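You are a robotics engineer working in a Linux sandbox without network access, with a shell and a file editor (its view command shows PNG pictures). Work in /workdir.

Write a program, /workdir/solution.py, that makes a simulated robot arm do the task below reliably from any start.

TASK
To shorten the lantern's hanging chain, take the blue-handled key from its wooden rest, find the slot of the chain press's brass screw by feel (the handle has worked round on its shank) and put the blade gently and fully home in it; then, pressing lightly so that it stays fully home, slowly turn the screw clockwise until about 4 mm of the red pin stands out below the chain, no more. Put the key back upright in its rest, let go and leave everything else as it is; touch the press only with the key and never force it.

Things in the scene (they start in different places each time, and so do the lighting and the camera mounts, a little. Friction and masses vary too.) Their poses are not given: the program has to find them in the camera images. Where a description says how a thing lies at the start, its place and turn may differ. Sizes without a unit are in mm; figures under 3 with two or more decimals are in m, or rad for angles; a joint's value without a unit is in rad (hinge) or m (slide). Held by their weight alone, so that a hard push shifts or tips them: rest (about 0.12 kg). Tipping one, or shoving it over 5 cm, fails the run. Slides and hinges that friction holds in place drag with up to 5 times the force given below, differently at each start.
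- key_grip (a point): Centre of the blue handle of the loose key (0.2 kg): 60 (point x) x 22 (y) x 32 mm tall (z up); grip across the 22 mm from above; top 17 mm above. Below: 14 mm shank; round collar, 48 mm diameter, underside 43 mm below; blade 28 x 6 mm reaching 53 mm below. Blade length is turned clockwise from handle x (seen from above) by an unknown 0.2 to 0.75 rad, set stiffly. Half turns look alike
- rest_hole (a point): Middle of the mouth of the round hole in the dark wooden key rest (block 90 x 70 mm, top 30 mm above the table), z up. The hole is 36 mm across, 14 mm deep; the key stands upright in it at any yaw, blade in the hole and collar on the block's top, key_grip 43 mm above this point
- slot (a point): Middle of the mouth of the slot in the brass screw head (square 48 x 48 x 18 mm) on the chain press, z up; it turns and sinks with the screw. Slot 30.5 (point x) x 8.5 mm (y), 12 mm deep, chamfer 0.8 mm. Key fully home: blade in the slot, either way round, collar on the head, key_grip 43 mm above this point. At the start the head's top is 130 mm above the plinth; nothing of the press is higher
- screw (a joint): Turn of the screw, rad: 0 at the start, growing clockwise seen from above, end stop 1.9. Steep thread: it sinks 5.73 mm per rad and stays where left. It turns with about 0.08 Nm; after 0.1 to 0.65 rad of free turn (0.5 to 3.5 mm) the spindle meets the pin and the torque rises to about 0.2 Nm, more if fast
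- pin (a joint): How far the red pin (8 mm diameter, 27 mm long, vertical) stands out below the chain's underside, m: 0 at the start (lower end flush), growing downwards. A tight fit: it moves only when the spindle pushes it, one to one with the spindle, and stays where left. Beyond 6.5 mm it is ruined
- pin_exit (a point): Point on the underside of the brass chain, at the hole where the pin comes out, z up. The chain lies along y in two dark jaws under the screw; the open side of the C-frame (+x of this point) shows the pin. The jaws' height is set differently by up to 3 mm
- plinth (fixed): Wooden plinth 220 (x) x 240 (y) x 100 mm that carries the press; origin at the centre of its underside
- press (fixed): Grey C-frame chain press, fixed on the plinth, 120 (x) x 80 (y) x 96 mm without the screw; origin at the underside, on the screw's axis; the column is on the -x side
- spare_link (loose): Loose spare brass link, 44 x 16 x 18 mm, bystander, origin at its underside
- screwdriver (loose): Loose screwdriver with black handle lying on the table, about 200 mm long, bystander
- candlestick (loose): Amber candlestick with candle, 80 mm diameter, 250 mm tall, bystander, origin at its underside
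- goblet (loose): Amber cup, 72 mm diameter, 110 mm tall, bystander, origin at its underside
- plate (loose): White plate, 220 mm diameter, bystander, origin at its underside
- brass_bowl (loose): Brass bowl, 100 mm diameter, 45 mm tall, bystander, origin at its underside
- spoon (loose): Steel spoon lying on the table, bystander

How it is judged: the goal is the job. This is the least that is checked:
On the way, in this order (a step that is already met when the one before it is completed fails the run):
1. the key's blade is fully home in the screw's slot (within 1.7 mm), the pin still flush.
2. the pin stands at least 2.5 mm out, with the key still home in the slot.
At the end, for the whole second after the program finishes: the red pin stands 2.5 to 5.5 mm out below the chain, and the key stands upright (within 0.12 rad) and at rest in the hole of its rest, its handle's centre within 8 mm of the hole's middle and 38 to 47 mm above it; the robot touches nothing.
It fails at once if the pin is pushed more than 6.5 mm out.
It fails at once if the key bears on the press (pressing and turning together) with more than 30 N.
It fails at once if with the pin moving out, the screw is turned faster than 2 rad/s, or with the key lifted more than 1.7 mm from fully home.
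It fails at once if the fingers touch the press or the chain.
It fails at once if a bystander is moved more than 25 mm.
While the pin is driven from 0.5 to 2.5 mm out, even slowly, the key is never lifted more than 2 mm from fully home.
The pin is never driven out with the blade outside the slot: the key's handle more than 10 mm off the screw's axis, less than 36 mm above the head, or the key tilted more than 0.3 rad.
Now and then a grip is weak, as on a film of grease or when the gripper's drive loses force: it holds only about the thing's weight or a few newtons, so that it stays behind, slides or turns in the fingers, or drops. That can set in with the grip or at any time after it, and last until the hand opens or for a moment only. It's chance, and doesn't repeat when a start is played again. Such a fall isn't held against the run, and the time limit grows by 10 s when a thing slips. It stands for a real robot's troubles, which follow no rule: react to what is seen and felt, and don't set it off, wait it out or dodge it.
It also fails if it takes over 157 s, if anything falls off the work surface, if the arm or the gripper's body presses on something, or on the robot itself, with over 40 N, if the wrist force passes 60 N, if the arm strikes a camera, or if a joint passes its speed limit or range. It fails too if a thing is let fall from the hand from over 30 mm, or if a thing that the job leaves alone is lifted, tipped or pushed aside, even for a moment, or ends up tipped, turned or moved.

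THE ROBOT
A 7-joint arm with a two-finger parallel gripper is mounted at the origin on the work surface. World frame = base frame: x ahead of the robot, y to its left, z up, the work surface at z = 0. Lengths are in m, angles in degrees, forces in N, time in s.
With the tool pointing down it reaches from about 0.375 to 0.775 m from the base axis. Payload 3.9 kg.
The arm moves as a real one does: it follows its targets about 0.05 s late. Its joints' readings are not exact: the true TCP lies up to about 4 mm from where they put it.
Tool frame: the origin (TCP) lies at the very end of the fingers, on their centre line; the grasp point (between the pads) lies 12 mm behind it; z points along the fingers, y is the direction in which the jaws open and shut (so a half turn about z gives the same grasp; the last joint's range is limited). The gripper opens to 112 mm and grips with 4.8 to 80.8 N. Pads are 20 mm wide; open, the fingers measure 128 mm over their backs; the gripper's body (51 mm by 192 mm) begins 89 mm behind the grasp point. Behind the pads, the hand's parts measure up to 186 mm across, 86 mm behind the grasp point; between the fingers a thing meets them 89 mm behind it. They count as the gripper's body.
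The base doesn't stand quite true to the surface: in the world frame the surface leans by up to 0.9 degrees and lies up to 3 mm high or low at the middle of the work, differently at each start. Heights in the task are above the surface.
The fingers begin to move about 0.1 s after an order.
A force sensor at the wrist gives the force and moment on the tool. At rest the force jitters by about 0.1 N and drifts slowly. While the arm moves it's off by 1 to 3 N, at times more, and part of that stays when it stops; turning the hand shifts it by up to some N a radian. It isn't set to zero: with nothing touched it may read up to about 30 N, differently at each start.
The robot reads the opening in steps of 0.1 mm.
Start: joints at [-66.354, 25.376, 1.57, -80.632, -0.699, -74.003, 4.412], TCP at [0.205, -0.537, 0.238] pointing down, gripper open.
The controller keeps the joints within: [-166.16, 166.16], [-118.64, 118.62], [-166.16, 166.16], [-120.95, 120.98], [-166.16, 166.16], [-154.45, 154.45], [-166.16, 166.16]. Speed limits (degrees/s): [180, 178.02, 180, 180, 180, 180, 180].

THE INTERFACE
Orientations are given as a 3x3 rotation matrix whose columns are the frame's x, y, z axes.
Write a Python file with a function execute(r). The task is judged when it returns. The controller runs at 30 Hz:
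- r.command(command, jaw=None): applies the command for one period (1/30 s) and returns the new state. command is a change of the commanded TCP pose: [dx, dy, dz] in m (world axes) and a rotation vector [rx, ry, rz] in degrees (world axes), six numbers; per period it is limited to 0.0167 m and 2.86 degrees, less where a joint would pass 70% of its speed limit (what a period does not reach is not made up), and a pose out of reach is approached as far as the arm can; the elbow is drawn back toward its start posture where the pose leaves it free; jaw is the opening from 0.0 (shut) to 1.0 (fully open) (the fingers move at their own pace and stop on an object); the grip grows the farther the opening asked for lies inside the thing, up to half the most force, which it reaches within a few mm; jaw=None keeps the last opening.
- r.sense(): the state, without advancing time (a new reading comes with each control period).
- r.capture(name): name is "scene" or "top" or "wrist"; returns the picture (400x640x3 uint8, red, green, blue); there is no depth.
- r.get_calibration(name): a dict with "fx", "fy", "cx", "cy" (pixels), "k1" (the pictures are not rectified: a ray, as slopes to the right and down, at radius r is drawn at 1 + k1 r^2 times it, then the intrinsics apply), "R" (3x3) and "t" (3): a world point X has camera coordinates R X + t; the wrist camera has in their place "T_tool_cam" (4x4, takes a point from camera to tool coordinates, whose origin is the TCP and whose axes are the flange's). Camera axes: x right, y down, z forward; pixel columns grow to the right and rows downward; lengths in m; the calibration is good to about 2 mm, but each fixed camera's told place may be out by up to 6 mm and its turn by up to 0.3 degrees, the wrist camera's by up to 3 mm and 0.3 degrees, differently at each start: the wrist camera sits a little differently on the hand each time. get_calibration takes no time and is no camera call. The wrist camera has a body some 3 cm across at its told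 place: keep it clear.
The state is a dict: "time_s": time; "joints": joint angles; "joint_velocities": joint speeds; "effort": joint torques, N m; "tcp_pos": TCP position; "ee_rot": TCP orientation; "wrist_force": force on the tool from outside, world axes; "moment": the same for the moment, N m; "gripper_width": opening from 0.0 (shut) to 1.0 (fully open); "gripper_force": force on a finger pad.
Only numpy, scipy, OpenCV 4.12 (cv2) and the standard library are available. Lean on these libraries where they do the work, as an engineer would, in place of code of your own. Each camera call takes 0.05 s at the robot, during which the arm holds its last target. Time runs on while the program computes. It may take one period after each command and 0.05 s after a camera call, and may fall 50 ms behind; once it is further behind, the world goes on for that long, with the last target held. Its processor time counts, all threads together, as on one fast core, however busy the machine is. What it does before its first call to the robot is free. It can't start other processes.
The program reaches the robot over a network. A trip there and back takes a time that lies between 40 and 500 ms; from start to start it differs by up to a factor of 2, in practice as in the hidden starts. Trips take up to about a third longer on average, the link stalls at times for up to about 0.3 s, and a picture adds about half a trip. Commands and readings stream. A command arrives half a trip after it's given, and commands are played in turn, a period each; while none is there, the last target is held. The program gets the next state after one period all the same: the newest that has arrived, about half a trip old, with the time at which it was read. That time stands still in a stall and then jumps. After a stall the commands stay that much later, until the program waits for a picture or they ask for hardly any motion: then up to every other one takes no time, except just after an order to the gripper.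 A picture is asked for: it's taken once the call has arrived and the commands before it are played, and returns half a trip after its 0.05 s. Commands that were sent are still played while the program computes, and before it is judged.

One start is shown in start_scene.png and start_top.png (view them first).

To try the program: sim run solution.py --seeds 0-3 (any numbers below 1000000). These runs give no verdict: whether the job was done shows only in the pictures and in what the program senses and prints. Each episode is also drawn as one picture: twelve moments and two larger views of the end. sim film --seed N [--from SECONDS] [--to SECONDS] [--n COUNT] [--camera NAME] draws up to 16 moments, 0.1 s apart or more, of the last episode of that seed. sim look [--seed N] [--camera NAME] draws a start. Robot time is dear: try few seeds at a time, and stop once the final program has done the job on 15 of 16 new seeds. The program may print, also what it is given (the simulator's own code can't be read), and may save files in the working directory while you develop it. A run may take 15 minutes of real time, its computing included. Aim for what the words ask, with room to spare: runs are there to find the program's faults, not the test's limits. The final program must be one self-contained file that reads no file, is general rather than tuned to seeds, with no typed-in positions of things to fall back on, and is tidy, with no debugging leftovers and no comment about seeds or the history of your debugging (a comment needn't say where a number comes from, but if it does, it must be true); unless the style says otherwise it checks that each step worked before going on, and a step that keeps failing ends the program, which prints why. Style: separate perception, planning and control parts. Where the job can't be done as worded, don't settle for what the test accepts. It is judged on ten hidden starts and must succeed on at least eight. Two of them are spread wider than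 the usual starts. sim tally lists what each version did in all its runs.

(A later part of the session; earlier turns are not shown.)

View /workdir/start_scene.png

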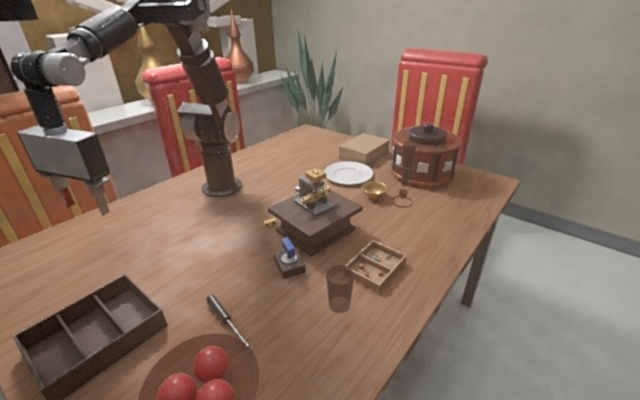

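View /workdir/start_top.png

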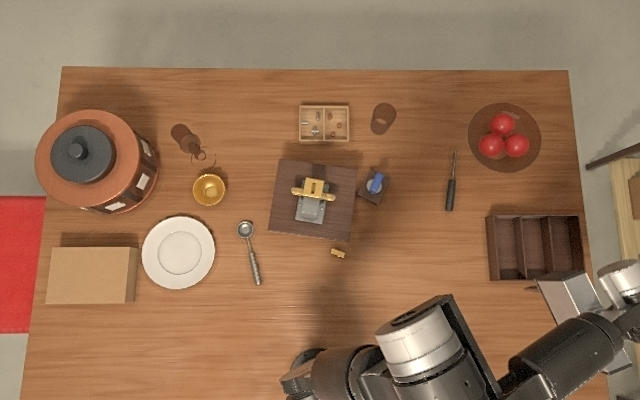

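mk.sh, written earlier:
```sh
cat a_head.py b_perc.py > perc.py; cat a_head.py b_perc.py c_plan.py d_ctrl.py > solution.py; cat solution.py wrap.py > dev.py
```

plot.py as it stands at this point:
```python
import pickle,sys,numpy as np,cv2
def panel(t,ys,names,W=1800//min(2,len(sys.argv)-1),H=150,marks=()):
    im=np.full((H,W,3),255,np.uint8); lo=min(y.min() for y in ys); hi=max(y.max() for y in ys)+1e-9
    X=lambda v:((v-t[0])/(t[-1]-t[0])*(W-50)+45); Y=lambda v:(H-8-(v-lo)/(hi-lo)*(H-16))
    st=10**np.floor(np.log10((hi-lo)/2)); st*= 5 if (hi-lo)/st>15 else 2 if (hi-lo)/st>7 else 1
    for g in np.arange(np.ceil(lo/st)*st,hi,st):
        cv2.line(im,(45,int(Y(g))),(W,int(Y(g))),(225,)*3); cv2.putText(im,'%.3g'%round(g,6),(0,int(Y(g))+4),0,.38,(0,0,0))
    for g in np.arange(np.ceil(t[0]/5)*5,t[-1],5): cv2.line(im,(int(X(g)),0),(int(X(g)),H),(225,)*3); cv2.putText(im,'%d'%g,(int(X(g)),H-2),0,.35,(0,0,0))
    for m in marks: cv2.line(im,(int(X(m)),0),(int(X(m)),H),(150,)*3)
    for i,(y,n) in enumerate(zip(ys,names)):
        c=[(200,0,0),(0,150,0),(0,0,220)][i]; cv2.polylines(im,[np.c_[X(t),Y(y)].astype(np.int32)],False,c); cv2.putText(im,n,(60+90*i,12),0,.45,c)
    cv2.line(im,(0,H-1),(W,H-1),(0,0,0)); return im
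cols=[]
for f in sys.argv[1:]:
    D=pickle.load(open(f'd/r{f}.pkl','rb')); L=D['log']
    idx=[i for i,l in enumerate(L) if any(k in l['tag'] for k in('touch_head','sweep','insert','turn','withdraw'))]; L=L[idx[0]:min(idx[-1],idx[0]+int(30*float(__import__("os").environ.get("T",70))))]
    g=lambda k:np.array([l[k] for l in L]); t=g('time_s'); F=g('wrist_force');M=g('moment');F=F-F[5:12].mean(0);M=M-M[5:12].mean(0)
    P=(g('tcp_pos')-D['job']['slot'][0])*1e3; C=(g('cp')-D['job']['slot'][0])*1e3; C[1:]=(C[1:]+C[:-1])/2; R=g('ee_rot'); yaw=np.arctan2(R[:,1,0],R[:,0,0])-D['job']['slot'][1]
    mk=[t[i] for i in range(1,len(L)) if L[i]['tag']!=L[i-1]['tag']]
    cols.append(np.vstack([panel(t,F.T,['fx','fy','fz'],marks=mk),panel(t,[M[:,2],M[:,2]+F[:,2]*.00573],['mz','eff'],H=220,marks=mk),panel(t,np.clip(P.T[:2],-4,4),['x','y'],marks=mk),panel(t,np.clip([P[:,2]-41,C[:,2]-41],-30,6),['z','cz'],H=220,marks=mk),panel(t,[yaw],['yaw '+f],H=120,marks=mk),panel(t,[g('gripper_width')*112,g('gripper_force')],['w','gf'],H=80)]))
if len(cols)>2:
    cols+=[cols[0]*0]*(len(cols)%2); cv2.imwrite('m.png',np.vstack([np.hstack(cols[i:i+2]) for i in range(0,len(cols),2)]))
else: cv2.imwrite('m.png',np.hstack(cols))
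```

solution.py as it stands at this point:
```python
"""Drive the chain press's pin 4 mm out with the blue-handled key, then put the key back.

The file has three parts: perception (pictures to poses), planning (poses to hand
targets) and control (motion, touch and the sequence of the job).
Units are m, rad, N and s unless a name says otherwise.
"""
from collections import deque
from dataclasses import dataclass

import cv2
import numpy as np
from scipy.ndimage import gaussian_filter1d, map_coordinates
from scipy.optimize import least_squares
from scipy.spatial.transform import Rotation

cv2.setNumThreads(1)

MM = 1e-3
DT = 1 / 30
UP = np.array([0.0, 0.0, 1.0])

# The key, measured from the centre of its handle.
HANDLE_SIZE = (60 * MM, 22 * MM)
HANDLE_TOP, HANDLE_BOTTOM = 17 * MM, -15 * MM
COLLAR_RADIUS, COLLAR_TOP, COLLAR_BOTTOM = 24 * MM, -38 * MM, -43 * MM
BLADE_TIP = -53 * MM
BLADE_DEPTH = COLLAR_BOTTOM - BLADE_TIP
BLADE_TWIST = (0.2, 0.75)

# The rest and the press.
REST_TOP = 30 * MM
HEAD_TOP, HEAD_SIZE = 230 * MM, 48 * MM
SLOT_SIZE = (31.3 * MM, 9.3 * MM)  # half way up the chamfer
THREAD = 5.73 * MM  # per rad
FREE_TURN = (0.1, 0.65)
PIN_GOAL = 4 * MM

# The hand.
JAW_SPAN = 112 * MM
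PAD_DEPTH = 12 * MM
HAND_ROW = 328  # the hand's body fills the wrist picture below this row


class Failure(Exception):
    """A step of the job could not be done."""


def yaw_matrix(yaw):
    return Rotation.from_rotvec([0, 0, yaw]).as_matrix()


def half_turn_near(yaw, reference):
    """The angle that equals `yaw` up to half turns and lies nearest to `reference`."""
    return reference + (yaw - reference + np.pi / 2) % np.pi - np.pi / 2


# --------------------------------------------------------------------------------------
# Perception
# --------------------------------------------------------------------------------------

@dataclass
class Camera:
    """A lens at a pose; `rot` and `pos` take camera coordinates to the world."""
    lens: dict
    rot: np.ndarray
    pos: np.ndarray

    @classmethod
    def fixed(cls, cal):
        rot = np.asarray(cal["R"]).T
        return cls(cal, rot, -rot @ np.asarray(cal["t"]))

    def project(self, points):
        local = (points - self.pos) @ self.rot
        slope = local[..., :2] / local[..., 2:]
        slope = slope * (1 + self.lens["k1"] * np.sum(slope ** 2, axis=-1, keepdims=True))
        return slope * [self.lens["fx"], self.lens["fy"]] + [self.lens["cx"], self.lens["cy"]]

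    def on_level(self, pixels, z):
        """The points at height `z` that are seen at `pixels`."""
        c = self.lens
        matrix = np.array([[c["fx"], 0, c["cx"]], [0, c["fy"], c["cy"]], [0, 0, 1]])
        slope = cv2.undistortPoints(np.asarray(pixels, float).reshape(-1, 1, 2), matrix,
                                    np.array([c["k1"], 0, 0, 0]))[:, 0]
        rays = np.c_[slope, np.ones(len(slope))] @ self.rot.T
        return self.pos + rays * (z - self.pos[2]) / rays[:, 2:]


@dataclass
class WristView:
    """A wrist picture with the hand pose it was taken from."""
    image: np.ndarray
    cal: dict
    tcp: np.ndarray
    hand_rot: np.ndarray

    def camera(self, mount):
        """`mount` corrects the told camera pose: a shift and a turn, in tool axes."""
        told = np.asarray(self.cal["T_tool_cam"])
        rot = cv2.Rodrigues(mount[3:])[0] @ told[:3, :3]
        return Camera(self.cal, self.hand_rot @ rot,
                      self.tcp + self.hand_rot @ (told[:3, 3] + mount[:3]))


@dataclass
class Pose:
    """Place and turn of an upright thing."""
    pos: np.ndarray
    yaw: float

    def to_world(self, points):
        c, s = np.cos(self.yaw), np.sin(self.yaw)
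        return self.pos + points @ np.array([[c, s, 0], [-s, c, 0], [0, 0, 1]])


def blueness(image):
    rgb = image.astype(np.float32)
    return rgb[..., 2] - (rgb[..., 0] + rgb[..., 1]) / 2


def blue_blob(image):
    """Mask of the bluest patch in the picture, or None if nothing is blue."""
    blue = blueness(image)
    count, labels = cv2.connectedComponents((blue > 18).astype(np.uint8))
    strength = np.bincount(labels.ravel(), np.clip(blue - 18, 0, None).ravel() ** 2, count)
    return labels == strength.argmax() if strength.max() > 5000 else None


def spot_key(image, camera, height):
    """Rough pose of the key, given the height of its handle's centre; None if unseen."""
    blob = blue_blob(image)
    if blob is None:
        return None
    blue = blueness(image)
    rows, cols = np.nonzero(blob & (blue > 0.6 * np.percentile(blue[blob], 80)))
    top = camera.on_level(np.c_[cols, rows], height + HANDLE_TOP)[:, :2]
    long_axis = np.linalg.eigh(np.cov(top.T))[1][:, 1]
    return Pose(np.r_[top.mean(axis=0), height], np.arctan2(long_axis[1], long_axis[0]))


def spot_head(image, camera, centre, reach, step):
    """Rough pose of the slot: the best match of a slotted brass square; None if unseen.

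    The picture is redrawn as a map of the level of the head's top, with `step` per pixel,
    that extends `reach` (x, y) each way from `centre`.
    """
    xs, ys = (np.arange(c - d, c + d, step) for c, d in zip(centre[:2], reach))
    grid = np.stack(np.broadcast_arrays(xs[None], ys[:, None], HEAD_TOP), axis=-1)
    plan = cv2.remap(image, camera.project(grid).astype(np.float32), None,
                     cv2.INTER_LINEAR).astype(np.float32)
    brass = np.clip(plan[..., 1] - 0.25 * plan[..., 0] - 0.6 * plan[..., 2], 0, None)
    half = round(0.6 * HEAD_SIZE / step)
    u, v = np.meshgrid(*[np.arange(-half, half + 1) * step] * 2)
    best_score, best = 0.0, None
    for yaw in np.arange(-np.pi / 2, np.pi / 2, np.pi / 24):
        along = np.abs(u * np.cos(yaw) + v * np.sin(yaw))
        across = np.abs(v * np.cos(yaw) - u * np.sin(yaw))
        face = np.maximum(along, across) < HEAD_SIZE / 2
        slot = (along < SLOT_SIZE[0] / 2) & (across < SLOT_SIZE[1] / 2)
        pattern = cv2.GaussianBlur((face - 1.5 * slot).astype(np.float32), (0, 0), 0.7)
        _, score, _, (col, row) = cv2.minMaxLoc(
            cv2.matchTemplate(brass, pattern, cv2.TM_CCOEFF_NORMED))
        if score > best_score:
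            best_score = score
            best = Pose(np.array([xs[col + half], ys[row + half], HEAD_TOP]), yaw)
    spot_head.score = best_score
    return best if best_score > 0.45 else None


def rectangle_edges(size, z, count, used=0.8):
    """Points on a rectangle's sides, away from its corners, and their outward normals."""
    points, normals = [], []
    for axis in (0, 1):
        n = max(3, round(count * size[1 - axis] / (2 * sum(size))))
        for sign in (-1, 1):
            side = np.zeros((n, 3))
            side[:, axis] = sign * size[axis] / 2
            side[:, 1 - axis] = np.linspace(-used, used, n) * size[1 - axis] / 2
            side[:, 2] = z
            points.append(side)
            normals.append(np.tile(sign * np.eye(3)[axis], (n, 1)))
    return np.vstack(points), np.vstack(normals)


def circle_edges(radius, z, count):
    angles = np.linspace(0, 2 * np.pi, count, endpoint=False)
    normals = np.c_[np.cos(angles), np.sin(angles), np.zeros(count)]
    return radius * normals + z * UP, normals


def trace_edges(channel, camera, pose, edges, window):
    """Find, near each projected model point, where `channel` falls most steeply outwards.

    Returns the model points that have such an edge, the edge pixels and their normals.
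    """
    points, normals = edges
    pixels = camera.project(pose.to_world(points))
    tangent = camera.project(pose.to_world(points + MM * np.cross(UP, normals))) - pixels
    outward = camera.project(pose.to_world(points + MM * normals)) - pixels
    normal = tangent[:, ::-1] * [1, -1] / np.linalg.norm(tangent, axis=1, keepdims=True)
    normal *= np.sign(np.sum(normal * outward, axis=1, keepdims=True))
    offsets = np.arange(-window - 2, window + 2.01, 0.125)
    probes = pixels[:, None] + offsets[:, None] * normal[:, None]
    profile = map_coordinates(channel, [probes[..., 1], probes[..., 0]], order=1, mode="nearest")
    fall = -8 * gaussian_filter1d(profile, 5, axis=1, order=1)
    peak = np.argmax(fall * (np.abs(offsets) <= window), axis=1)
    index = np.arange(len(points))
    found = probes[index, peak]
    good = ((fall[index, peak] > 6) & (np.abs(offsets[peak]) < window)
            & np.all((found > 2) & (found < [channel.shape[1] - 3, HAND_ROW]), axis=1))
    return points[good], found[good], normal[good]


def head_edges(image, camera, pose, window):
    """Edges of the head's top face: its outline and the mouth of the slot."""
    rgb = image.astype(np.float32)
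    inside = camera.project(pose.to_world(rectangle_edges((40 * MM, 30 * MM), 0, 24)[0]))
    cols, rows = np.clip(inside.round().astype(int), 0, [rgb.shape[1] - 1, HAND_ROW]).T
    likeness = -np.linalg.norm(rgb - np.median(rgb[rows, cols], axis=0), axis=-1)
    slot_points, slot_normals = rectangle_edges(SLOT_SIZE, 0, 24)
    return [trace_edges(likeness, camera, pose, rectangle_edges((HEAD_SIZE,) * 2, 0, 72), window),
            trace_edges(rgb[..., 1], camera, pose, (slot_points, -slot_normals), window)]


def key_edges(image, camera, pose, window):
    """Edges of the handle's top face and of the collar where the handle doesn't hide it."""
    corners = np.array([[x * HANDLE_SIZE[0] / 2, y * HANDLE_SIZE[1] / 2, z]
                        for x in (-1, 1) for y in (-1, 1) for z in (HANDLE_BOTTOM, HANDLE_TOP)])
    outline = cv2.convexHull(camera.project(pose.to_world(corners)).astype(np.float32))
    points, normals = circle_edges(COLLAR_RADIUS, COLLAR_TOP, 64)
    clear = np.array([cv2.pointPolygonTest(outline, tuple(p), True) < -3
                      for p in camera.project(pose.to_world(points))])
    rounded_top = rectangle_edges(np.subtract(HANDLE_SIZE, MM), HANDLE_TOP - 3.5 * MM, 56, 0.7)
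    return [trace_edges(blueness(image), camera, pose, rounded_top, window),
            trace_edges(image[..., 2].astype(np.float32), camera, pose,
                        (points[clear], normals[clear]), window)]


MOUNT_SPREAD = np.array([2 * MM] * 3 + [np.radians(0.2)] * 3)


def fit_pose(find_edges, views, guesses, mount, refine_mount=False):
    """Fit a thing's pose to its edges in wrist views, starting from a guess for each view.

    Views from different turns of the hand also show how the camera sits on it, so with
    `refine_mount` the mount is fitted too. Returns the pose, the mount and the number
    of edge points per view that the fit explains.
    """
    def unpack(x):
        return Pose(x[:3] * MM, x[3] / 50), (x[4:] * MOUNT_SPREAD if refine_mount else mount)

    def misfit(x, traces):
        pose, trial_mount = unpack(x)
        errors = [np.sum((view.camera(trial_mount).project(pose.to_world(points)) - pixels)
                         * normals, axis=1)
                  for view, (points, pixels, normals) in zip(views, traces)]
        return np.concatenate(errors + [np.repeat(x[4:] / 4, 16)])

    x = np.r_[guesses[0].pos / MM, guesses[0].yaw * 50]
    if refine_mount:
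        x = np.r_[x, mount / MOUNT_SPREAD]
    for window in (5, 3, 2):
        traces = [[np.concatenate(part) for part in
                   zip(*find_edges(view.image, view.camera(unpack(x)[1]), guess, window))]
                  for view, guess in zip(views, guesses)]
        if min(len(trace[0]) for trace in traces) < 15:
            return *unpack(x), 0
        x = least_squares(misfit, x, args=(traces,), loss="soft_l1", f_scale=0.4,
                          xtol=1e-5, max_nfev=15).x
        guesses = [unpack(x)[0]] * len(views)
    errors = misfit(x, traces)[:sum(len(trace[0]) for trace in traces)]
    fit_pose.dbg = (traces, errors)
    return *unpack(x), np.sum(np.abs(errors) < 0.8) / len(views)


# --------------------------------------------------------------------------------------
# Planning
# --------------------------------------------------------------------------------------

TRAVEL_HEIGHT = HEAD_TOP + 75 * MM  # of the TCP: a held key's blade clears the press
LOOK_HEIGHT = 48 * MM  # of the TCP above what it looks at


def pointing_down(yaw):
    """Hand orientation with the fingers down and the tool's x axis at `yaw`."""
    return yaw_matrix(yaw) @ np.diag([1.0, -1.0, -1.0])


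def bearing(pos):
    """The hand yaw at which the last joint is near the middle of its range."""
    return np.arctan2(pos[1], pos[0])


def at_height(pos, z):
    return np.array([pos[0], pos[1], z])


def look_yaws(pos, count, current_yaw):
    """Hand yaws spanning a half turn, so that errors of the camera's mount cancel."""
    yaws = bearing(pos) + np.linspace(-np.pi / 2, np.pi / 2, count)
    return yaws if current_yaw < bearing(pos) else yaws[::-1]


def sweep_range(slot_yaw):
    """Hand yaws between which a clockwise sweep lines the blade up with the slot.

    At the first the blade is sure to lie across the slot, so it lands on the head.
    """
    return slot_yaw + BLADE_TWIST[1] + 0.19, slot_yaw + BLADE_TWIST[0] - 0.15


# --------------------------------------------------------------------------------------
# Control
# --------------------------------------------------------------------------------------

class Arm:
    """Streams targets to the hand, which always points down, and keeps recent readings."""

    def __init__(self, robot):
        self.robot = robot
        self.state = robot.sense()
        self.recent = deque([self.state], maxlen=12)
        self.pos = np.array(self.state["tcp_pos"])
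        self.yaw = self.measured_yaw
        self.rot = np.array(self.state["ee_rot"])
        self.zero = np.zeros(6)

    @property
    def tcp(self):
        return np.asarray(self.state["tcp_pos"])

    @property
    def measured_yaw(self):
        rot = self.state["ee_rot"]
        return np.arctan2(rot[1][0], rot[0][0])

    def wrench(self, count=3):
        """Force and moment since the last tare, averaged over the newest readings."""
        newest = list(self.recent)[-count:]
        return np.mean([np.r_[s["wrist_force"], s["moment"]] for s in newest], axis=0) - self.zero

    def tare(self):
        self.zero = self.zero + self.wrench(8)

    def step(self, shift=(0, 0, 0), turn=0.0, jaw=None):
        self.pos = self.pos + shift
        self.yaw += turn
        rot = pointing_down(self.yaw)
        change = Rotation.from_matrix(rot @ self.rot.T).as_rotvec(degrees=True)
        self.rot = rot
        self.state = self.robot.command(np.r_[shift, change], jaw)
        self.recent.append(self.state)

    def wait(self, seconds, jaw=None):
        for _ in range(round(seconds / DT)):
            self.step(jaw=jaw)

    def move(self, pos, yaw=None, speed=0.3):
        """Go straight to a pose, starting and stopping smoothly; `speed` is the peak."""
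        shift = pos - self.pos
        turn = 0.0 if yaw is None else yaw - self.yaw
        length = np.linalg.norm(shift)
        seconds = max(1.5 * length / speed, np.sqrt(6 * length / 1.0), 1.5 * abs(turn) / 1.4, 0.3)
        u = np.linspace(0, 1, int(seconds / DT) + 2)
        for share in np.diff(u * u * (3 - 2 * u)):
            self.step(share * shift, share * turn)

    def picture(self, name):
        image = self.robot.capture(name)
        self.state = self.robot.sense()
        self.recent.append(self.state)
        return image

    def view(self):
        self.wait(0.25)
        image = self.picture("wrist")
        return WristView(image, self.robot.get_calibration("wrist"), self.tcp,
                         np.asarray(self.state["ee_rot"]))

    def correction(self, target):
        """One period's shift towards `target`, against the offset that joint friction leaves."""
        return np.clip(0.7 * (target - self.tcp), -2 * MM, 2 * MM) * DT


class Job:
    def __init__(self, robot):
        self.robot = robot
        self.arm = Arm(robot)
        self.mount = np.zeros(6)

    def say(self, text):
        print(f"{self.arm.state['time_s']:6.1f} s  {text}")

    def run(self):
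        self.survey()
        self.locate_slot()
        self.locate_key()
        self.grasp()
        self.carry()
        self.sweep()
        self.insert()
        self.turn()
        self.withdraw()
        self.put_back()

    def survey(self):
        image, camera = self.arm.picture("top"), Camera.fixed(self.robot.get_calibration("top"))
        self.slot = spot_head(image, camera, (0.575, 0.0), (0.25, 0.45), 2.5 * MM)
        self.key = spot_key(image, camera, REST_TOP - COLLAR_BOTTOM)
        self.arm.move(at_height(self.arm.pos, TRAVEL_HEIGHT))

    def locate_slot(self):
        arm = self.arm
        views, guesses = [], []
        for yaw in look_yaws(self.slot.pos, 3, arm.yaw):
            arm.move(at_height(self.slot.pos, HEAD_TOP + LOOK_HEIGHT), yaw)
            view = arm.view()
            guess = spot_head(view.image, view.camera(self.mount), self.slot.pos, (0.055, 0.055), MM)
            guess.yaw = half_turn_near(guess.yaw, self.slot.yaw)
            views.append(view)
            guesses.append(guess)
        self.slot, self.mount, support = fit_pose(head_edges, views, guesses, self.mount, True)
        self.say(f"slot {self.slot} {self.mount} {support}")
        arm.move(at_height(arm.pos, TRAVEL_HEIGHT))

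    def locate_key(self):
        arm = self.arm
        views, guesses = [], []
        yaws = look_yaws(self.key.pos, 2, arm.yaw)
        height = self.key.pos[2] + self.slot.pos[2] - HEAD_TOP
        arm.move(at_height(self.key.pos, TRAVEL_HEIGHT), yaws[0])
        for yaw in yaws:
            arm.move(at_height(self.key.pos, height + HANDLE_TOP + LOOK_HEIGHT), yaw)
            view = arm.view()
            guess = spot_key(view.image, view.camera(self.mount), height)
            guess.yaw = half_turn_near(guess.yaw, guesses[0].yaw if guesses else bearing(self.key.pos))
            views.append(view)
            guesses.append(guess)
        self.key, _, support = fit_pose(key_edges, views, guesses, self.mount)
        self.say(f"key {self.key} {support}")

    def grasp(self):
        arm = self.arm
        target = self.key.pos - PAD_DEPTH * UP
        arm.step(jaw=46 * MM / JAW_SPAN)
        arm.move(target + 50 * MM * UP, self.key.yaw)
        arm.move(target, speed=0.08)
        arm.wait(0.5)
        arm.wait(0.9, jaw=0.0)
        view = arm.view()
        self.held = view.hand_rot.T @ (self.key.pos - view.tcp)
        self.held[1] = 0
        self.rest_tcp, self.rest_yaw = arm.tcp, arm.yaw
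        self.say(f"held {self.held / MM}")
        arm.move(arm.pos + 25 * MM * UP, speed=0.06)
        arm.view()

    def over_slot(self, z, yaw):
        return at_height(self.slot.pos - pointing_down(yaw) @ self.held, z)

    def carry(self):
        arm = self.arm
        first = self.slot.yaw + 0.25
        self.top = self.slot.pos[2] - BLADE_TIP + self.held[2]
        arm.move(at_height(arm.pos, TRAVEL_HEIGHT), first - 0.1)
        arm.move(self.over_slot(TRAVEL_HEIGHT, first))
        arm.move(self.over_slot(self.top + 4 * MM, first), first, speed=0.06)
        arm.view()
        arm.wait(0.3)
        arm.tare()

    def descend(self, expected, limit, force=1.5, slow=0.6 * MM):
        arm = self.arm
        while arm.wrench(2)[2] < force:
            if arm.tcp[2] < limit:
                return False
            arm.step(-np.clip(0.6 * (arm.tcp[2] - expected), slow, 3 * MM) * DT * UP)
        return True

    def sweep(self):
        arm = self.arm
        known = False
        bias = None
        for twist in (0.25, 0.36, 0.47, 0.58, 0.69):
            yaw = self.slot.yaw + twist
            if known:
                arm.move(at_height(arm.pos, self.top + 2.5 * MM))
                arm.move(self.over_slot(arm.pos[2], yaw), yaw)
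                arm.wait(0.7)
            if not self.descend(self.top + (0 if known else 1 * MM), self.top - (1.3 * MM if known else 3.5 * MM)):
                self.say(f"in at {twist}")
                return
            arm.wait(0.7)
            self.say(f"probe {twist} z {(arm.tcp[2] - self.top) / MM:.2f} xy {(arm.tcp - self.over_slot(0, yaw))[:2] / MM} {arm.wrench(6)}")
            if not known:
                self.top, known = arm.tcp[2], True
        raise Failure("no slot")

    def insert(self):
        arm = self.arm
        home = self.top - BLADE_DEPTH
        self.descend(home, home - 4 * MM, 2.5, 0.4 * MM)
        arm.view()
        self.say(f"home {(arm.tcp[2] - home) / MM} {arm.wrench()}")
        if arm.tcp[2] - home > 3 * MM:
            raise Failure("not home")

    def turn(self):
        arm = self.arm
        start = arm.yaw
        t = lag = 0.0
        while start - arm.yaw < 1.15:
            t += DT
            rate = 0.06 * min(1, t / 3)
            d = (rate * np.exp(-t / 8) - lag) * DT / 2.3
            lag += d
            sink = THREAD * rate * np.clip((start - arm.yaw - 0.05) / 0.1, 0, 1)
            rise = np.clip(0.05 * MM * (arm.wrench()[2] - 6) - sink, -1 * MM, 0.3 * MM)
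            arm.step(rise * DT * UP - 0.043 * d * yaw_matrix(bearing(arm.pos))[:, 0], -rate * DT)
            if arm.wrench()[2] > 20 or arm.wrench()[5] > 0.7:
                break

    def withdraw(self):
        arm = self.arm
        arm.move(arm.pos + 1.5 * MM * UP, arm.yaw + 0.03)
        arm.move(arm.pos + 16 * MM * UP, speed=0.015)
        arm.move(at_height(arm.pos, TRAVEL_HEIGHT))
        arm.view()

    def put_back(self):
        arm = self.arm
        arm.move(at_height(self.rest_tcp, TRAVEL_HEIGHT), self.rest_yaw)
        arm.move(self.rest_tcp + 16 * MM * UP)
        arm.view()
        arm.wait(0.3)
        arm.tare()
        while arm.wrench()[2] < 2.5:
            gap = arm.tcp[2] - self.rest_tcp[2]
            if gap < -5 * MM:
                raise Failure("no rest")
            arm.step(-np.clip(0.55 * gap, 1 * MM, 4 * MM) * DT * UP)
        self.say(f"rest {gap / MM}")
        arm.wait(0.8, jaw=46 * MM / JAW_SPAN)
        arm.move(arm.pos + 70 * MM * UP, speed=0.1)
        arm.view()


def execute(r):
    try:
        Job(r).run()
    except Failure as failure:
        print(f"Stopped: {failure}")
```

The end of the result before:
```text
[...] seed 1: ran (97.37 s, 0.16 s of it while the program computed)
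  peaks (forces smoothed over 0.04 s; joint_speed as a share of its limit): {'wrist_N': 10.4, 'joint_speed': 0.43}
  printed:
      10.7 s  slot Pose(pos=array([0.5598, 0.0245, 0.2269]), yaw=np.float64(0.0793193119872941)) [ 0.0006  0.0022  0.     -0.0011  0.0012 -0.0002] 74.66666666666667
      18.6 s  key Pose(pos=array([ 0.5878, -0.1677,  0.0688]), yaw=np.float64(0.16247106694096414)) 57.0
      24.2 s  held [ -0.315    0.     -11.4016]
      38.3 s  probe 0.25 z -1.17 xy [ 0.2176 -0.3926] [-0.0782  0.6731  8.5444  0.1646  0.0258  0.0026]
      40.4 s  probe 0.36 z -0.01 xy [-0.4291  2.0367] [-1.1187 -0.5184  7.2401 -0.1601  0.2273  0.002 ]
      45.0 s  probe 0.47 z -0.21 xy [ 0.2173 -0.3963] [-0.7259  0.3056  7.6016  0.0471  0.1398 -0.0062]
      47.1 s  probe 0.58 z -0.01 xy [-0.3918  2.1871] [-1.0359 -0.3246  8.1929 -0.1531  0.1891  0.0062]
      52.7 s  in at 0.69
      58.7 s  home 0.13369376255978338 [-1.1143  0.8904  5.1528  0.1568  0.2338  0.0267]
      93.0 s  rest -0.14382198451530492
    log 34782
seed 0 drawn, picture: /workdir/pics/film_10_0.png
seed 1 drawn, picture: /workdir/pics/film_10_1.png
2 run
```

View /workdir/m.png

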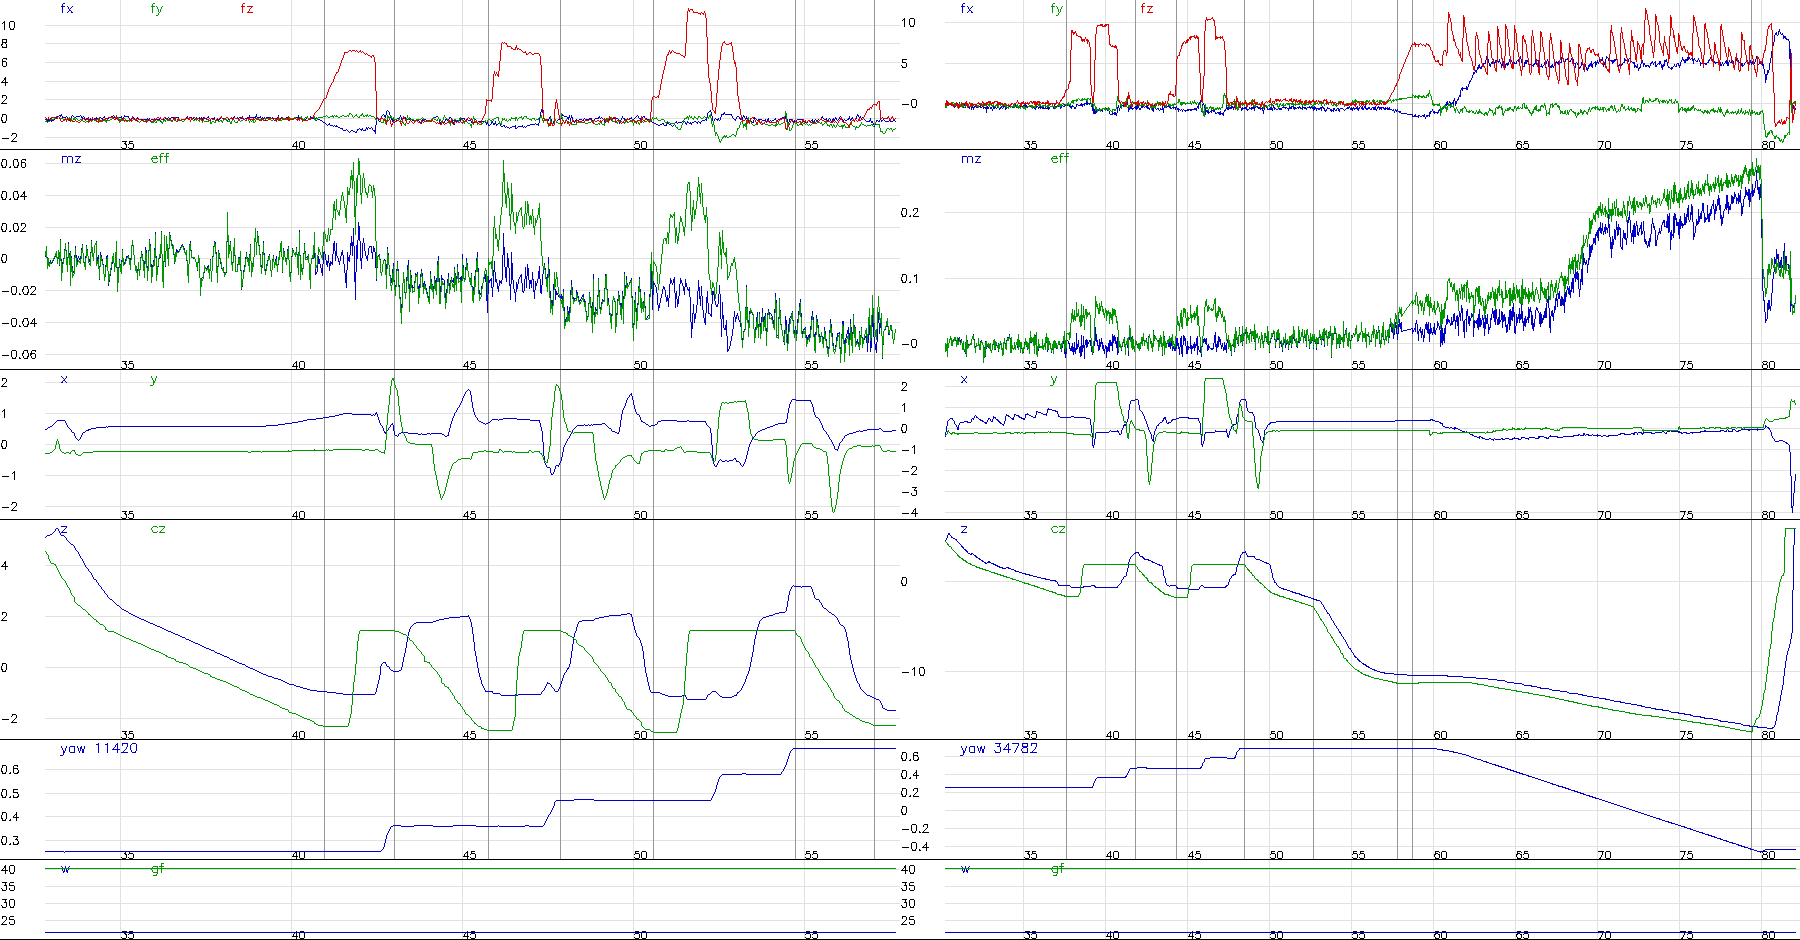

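```bash
cd /workdir; cat > t5.py <<'E'
import pickle,sys,numpy as np,cv2
exec(open('plot.py').read().split('cols=[]')[0].replace('W=1800//min(2,len(sys.argv)-1)','W=450').replace('/5)*5,t[-1],5','/20)*20,t[-1],20'))
from scipy.ndimage import uniform_filter1d as U
cols=[]
for f in sys.argv[1:]:
    D=pickle.load(open(f'd/r{f}.pkl','rb')); A=D['log']; idx=[i for i,l in enumerate(A) if 'turn' in l['tag'] or 'drive' in l['tag']]
    if not idx: continue
    L=A[idx[0]:idx[-1]+15]
    i0=idx[0]-100
    g=lambda k:np.array([l[k] for l in L]); F=g('wrist_force')-np.median([l['wrist_force'] for l in A[i0-40:i0]],0);M=g('moment')-np.median([l['moment'] for l in A[i0-40:i0]],0)
    R=g('ee_rot'); th=-np.unwrap(np.arctan2(R[:,1,0],R[:,0,0])); th=(th-th[0])*100; th[-1]=th.max(); z=g('tcp_pos')[:,2]*1e3; z-=z[0]
    cols.append(np.vstack([panel(th,[U(M[:,2],5),U(M[:,2]+.00573*F[:,2],5)],['mz '+f,'   eff'],H=200),panel(th,[z+th*.0573],['z+5.73th'],H=110),panel(th,F.T,'xyz',H=130)]))
n=min(4,len(cols)); cols+=[cols[0]*0]*(-len(cols)%n)
cv2.imwrite('m.png',np.vstack([np.hstack(cols[i:i+n]) for i in range(0,len(cols),n)]))
E
python3 t5.py 34782
```

View /workdir/m.png

View /workdir/pics/film_10_1.png

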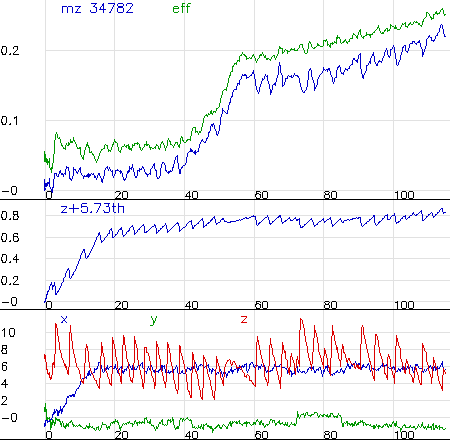

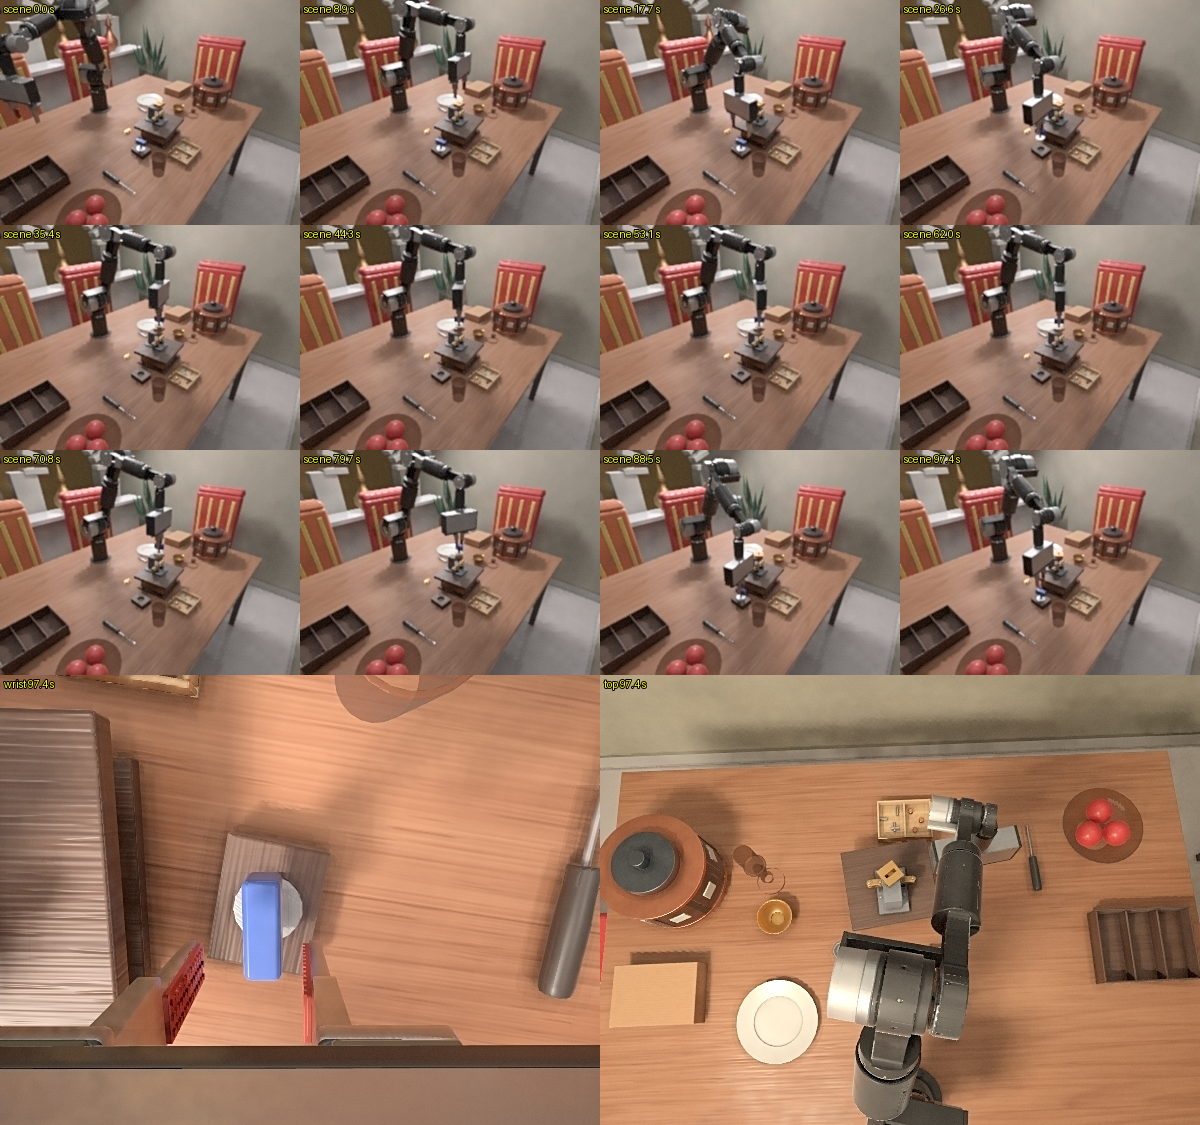

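```bash
cd /workdir; python3 - <<'E'
s=open('b_perc.py').read()
s=s.replace('HANDLE_TOP - 3.5 * MM','HANDLE_TOP - 4.5 * MM').replace("    spot_head.score = best_score\n","").replace("    fit_pose.dbg = (traces, errors)\n","")
s+='''def grip_marks(view, mount, held):
    """Where a held handle shows in a wrist view: its near end's row, its sides' columns.

    `held` is the handle's centre in tool coordinates. None if no handle is there.
    """
    top = view.tcp + view.hand_rot @ (held + [10 * MM, 0, -HANDLE_TOP])
    col, row = view.camera(mount).project(top).round().astype(int)
    blue = blueness(view.image)
    if np.median(blue[row - 5:row + 5, col - 8:col + 8]) < 18:
        return None

    def steepest_rise(profile):
        fine = np.interp(np.arange(0, len(profile) - 1, 0.1), np.arange(len(profile)), profile)
        return 0.1 * gaussian_filter1d(fine, 12, order=1).argmax()

    down = blue[row - 100:row, col - 10:col + 10].mean(axis=1)
    across = blue[row - 15:row + 15].mean(axis=0)
    return np.array([row - 100 + steepest_rise(down),
                     col - 45 + steepest_rise(across[col - 45:col]),
                     col + 45 - steepest_rise(across[col + 45:col:-1])])


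def find_pin_contact(angles, torques):
    """The screw angle at which the torque rose to drive the pin, or None if it hasn't yet.

    Fits a ramp on top of a steady slope, since the sensor drifts as the hand turns.
    """
    if len(angles) < 60:
        return None
    middles = np.arange(FREE_TURN[0], min(FREE_TURN[1] + RAMP_WIDTH, angles[-1] - RAMP_WIDTH), 0.01)
    best_error, best = np.inf, None
    for middle in middles:
        ramp = np.clip((angles - middle) / RAMP_WIDTH, -0.5, 0.5)
        terms = np.c_[np.ones(len(angles)), angles, ramp]
        weights = np.linalg.lstsq(terms, torques, rcond=None)[0]
        error = np.sum((terms @ weights - torques) ** 2)
        if weights[2] > LEAST_PIN_TORQUE and error < best_error:
            best_error, best = error, middle
    return best


'''
open('b_perc.py','w').write(s)
s=open('a_head.py').read()
s=s.replace("PIN_GOAL = 4 * MM\n","PIN_GOAL = 4 * MM\nRAMP_WIDTH = 0.14  # turn over which the torque builds up at the pin\nLEAST_PIN_TORQUE = 0.05  # N m, on top of the free screw's\n")
open('a_head.py','w').write(s)
s=open('c_plan.py').read()
s=s[:s.index('def sweep_range')]+'''def twists_to_try():
    """Guesses at the blade's twist: a coarse pass, then a pass between those."""
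    angles = np.linspace(*BLADE_TWIST, 11)
    return [*angles[1::2], *angles[0::2]]


def chamfer_nudge(wrench, dip):
    """Shift and turn that take the blade off the slot's chamfer; None on the flat head."""
    push = np.array([wrench[0], wrench[1], wrench[5] / BLADE_REACH])
    size = np.linalg.norm(push)
    if size < (0.15 if dip > 0.3 * MM else 0.4) * wrench[2]:
        return None
    nudge = 0.8 * MM * push / size
    return at_height(nudge, 0), nudge[2] / BLADE_REACH


'''
open('c_plan.py','w').write(s)
s=open('a_head.py').read()
s=s.replace("BLADE_TIP = -53 * MM","BLADE_TIP, BLADE_REACH = -53 * MM, 14 * MM")
open('a_head.py','w').write(s)

s=open('d_ctrl.py').read()
s=s[:s.index('    def correction')]+'''    def lower(self, expected, doubt, overrun, creep=0.6 * MM, force=2.0):
        """Go down until something bears the key up; False if nothing has `overrun` too low.

        Contact is expected at TCP height `expected`. Readings arrive late, so from `doubt`
        above that height the hand only creeps.
        """
        pressed = 0.0
        while pressed < 0.6:
            if self.tcp[2] < expected - overrun:
                return False
            if self.wrench(2)[2] > force:
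                pressed += DT
                self.step()
            else:
                pressed = 0.0
                room = self.pos[2] + self.offset[2] - expected - doubt
                self.step(-np.clip(1.5 * room, creep, 3 * MM) * DT * UP)
        return True


class Job:
    """The steps of the job, each checked before the next begins."""

    def __init__(self, robot):
        self.robot = robot
        self.arm = Arm(robot)
        self.mount = np.zeros(6)  # correction of the wrist camera's pose
        self.slot = None  # pose of the slot at the start
        self.key = None  # pose of the key when it was last picked up
        self.rest = None  # pose of the key in its rest
        self.held = None  # the handle's centre in tool coordinates
        self.marks = None  # how the handle showed in the fingers when gripped
        self.seat = None  # TCP height with the key home
        self.start_yaw = None  # hand yaw at which the screw begins to turn
        self.torques = []  # (hand yaw, torque on the screw) while the screw turns

    def say(self, text):
        print(f"{self.arm.state['time_s']:6.1f} s  {text}")

    def run(self):
        self.survey()
        self.locate_slot()
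        self.fetch_and_insert()
        self.drive_pin()
        self.withdraw()
        self.put_back()
        self.check_key_in_rest()

    # Finding things

    def survey(self):
        camera = Camera.fixed(self.robot.get_calibration("top"))
        for _ in range(TRIES):
            image = self.arm.picture("top")
            self.slot = spot_head(image, camera, (0.575, 0.0), (0.27, 0.45), 2.5 * MM)
            self.key = spot_key(image, camera, REST_TOP - COLLAR_BOTTOM)
            if self.slot and self.key:
                return
        raise Failure("the top camera doesn't show both the key and the screw")

    def measure(self, name, pose, top, count, spot, find_edges, refine_mount=False):
        """Look at a thing from `count` turns of the hand and fit its pose."""
        arm = self.arm
        for _ in range(TRIES):
            yaws = look_yaws(pose.pos, count, arm.yaw)
            arm.travel(pose.pos + (top + LOOK_HEIGHT) * UP, yaws[0])
            views = []
            for yaw in yaws:
                arm.move(arm.pos, yaw)
                views.append(arm.view())
            guesses = [spot(view.image, view.camera(self.mount)) for view in views]
            if not all(guesses):
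                continue
            for guess in guesses:
                guess.yaw = half_turn_near(guess.yaw, guesses[0].yaw)
            fitted, mount, support = fit_pose(find_edges, views, guesses, self.mount, refine_mount)
            self.say(f"{name} {fitted} {support} {mount}")
            if support >= 25:
                self.mount = mount
                return Pose(fitted.pos, half_turn_near(fitted.yaw, pose.yaw))
        raise Failure(f"the wrist camera can't make out the {name}")

    def locate_slot(self):
        rough = Pose(self.slot.pos, half_turn_near(self.slot.yaw, bearing(self.slot.pos)))
        self.slot = self.measure(
            "slot", rough, 0.0, 3,
            lambda image, camera: spot_head(image, camera, rough.pos, (0.06, 0.06), MM),
            head_edges, refine_mount=True)
        self.key.pos[2] += self.slot.pos[2] - HEAD_TOP
        self.key.yaw = half_turn_near(self.key.yaw, bearing(self.key.pos))

    def locate_key(self, rough):
        return self.measure("key", rough, HANDLE_TOP, 2,
                            lambda image, camera: spot_key(image, camera, rough.pos[2]), key_edges)

    # Holding the key

    def grasp(self, rough):
        """Take hold of the key, which stands upright at about the pose `rough`."""
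        arm = self.arm
        for _ in range(TRIES):
            self.key = self.locate_key(rough)
            target = self.key.pos - PAD_DEPTH * UP
            arm.step(jaw=JAW_CLEAR)
            arm.move(target + 50 * MM * UP, self.key.yaw)
            arm.move(target, speed=0.08)
            arm.wait(0.5)
            arm.wait(0.9, jaw=0.0)
            view = arm.view()
            self.held = view.hand_rot.T @ (self.key.pos - view.tcp) * [1, 0, 1]
            self.marks = grip_marks(view, self.mount, self.held)
            self.say(f"held {self.held / MM} {self.marks}")
            if arm.grip_is_firm() and self.marks is not None:
                return
            self.say("the grip is not firm: taking hold again")
            self.release()
        raise Failure("the fingers get no firm hold of the key")

    def release(self):
        self.arm.wait(0.7, jaw=JAW_CLEAR)
        self.arm.move(self.arm.pos + 50 * MM * UP, speed=0.1)
        self.arm.step(jaw=1.0)

    def slipped(self):
        """Whether the key has moved in the fingers, or the grip has weakened."""
        marks = grip_marks(self.arm.view(), self.mount, self.held)
        self.say(f"marks {marks if marks is None else marks - self.marks}")
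        return (marks is None or np.abs(marks - self.marks).max() > 1.5
                or not self.arm.grip_is_firm())

    def tcp_for(self, key_pos, yaw):
        """The TCP position that puts the handle's centre at `key_pos`."""
        return key_pos - pointing_down(yaw) @ self.held

    def set_down(self, doubt):
        """Lower the key to where it was picked up, from just above, and let go."""
        raise NotImplementedError

    # Into the slot

    def fetch_and_insert(self):
        arm = self.arm
        for _ in range(TRIES):
            self.grasp(self.key)
            self.rest = self.key
            arm.move(arm.pos + 8 * MM * UP, speed=0.03)
            if self.slipped():
                raise Failure("slip at lift")
            yaw = self.slot.yaw + BLADE_TWIST[0]
            arm.travel(at_height(self.slot.pos, TRAVEL_HEIGHT), yaw - 0.1)
            if self.slipped():
                raise Failure("slip in carry")
            if self.find_slot():
                return
            raise Failure("no slot")

    def find_slot(self):
        """Feel for the slot with light downward probes; True with the key fully home."""
        arm = self.arm
        centre = self.slot.pos - BLADE_TIP * UP
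        top, doubt = self.tcp_for(centre, 0.0)[2], 1.5 * MM
        for twist in twists_to_try():
            yaw, shift = self.slot.yaw + twist, np.zeros(3)
            for _ in range(TRIES):
                target = at_height(self.tcp_for(centre + shift, yaw), top)
                arm.move(at_height(arm.pos, max(arm.pos[2], top + 5 * MM)))
                arm.move(target + 5 * MM * UP - arm.offset, yaw, speed=0.06)
                arm.wait(1.0)
                arm.tare()
                if not arm.lower(top, doubt, doubt + 1.5 * MM):
                    if self.go_home(top - BLADE_DEPTH, doubt):
                        return True
                    nudge = chamfer_nudge(arm.wrench(8), np.inf)
                else:
                    self.say(f"probe {twist:.2f} {yaw - self.slot.yaw:.3f} {(arm.tcp - target) / MM} {arm.wrench(8)}")
                    top = arm.tcp[2] if doubt else max(top, arm.tcp[2])
                    doubt = 0.0
                    nudge = chamfer_nudge(arm.wrench(8), top - arm.tcp[2])
                if nudge is None:
                    break
                shift, yaw = shift + nudge[0], yaw + nudge[1]
        return False

    def go_home(self, expected, doubt):
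        """Slide the blade down the slot; True if the collar came to rest on the head."""
        arm = self.arm
        stopped = arm.lower(expected, doubt, 4 * MM, creep=0.5 * MM, force=2.5)
        self.seat = arm.tcp[2]
        self.say(f"home {(self.seat - expected) / MM:.2f} at {arm.yaw - self.slot.yaw:.3f} {arm.wrench(8)}")
        return stopped and self.seat < expected + 2 * doubt + 1 * MM

    # Turning the screw

    def drive_pin(self):
        if self.slipped():
            raise Failure("slip at home")
        self.turn()

    def turn(self):
        arm = self.arm
        first_yaw, contact, rate = arm.yaw, None, 0.0
        while True:
            wrench = arm.wrench(4)
            sunk = (self.seat - arm.tcp[2]) / THREAD
            if self.start_yaw is None and sunk > 0.05:
                self.start_yaw = arm.measured_yaw + sunk
            if self.start_yaw is not None:
                self.torques.append((self.start_yaw - arm.measured_yaw, wrench[5] + THREAD * wrench[2]))
                if len(self.torques) % 15 == 0:
                    contact = find_pin_contact(*np.transpose(self.torques))
                angle = self.start_yaw - arm.yaw
                if contact is not None and angle >= contact + PIN_GOAL / THREAD:
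                    self.say(f"contact {contact:.3f} angle {angle:.3f} sunk {sunk:.3f} slack {first_yaw - self.start_yaw:.3f}")
                    return
                if contact is None and angle > FREE_TURN[1] + 0.4:
                    raise Failure("no pin")
            if wrench[2] > 20 or wrench[5] > 0.7:
                raise Failure("stiff")
            rate = min(rate + TURN_RATE * DT / 3, TURN_RATE)
            sink = THREAD * rate * np.clip((first_yaw - arm.yaw - 0.05) / 0.1, 0, 1)
            rise = np.clip(0.05 * MM * (wrench[2] - PRESS_FORCE) - sink, -1 * MM, 0.3 * MM)
            arm.step(rise * DT * UP, -rate * DT)

    # Back to the rest

    def withdraw(self):
        arm = self.arm
        arm.move(arm.pos + 1.5 * MM * UP, arm.yaw + 0.03)
        arm.move(arm.pos + 7 * MM * UP, speed=0.015)
        if self.slipped():
            raise Failure("slip at withdraw")
        arm.move(arm.pos + 10 * MM * UP, speed=0.02)

    def put_back(self):
        arm = self.arm
        target = self.tcp_for(self.rest.pos, self.rest.yaw)
        arm.travel(target + 45 * MM * UP, self.rest.yaw)
        if self.slipped():
            raise Failure("slip in return")
        arm.move(target + 14 * MM * UP, speed=0.06)
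        arm.wait(0.9)
        arm.tare()
        ok = arm.lower(target[2], 1 * MM, 5 * MM, creep=0.8 * MM)
        self.say(f"rest {ok} {(arm.tcp - target) / MM}")
        self.release()

    def check_key_in_rest(self):
        view = self.arm.view()
        seen = spot_key(view.image, view.camera(self.mount), self.rest.pos[2])
        self.say(f"end {(seen.pos - self.rest.pos) / MM}")


def execute(r):
    try:
        Job(r).run()
    except Failure as failure:
        print(f"Stopped: {failure}")
'''
s=s.replace('''class Arm:''','''TRIES = 3
JAW_CLEAR = 46 * MM / JAW_SPAN  # opening that clears the handle
PRESS_FORCE = 5.5
TURN_RATE = 0.065


class Arm:''')
s=s.replace('''        self.zero = np.zeros(6)
''','''        self.zero = np.zeros(6)
        self.offset = np.array([0.3, -0.35, 0.5]) * MM
''')
s=s.replace('''        length = np.linalg.norm(shift)
''','''        length = np.linalg.norm(shift)
        if length == 0 and turn == 0:
            return
''')
s=s.replace('''    def picture(self''','''    def travel(self, pos, yaw):
        """Go to a pose, crossing over at a height that clears the press."""
        if np.linalg.norm((pos - self.pos)[:2]) > 20 * MM:
            self.move(at_height(self.pos, TRAVEL_HEIGHT))
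            self.move(at_height(pos, TRAVEL_HEIGHT), yaw)
        self.move(pos, yaw)

    def grip_is_firm(self):
        width = self.state["gripper_width"] * JAW_SPAN
        return abs(width - HANDLE_SIZE[1]) < 0.8 * MM and self.state["gripper_force"] > 25

    def picture(self''')
open('d_ctrl.py','w').write(s)
E
cat > pinview.py <<'E'

_chk=Job.check_key_in_rest
def chk(self):
    _chk(self); arm=self.arm
    if self.slot.pos[0]>.505 or arm.state['time_s']>135: return
    B=yaw_matrix(self.slot.yaw); pin=self.slot.pos-[0,0,.095]; phi=np.radians(43)
    arm.travel(at_height(pin+B@[.12,0,0],TRAVEL_HEIGHT),self.slot.yaw)
    def go(p,R,T):
        p0,R0=arm.pos,arm.rot; rv=Rotation.from_matrix(R@R0.T).as_rotvec(degrees=True); u=np.linspace(0,1,int(T*30))
        for s in np.diff(u*u*(3-2*u)): self.robot.command(np.r_[s*(p-p0),s*rv])
        arm.pos,arm.rot=p,R
    R=B@Rotation.from_rotvec([0,phi,0]).as_matrix()@np.diag([1.,-1,-1])
    go(pin+B@[.075,0,.13],R,2.5); go(pin+B@[.075,0,-.005],R,2.5)
    for i in range(15): self.robot.command(np.zeros(6))
    self.robot.capture('wrist'); print('pinview',self.robot.sense()['tcp_pos']-arm.pos)
Job.check_key_in_rest=chk
E
sed -i "s/'touch_head','sweep','insert','turn','withdraw'/'find_slot','go_home','turn','withdraw'/" plot.py
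sh mk.sh; cat solution.py pinview.py wrap.py > dev2.py; sim run dev2.py --seeds 0,17
```

```text
seed 0: ran (34.35 s, 0.11 s of it while the program computed)
  peaks (forces smoothed over 0.04 s; joint_speed as a share of its limit): {'wrist_N': 3.26, 'joint_speed': 0.43}
  printed:
      12.5 s  slot Pose(pos=array([0.4958, 0.083 , 0.2297]), yaw=np.float64(-0.02324486757767576)) 53.666666666666664 [ 0.001  -0.0002  0.     -0.0001  0.0027  0.0001]
      21.4 s  key Pose(pos=array([ 0.5564, -0.1773,  0.0726]), yaw=np.float64(2.9530106264137976)) 58.0 [ 0.001  -0.0002  0.     -0.0001  0.0027  0.0001]
      26.9 s  held [ -0.508   -0.     -11.3797] [212.5 255.1 301.2]
      28.4 s  marks [-0.1  0.   0. ]
      32.8 s  marks [-14.2   0.    0. ]
    Stopped: slip in carry
    log 11420
seed 17: ran (31.23 s, 0.1 s of it while the program computed)
  peaks (forces smoothed over 0.04 s; joint_speed as a share of its limit): {'wrist_N': 3.56, 'joint_speed': 0.43}
  printed:
      11.6 s  slot Pose(pos=array([0.4658, 0.0909, 0.229 ]), yaw=np.float64(0.031292632944310825)) 50.0 [-0.0013  0.0007  0.0001 -0.0015  0.0001 -0.0002]
      20.0 s  key Pose(pos=array([ 0.463 , -0.1185,  0.069 ]), yaw=np.float64(2.350600839654439)) 72.0 [-0.0013  0.0007  0.0001 -0.0015  0.0001 -0.0002]
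      24.5 s  held [ -0.2721  -0.     -11.4588] [205.5 250.6 297.5]
      25.8 s  marks [ 0.  -0.1  0. ]
      29.7 s  marks [-13.7   0.1   0.1]
    Stopped: slip in carry
    log 20243
seed 0 drawn, picture: /workdir/pics/film_12_0.png
seed 17 drawn, picture: /workdir/pics/film_12_17.png
2 run
```

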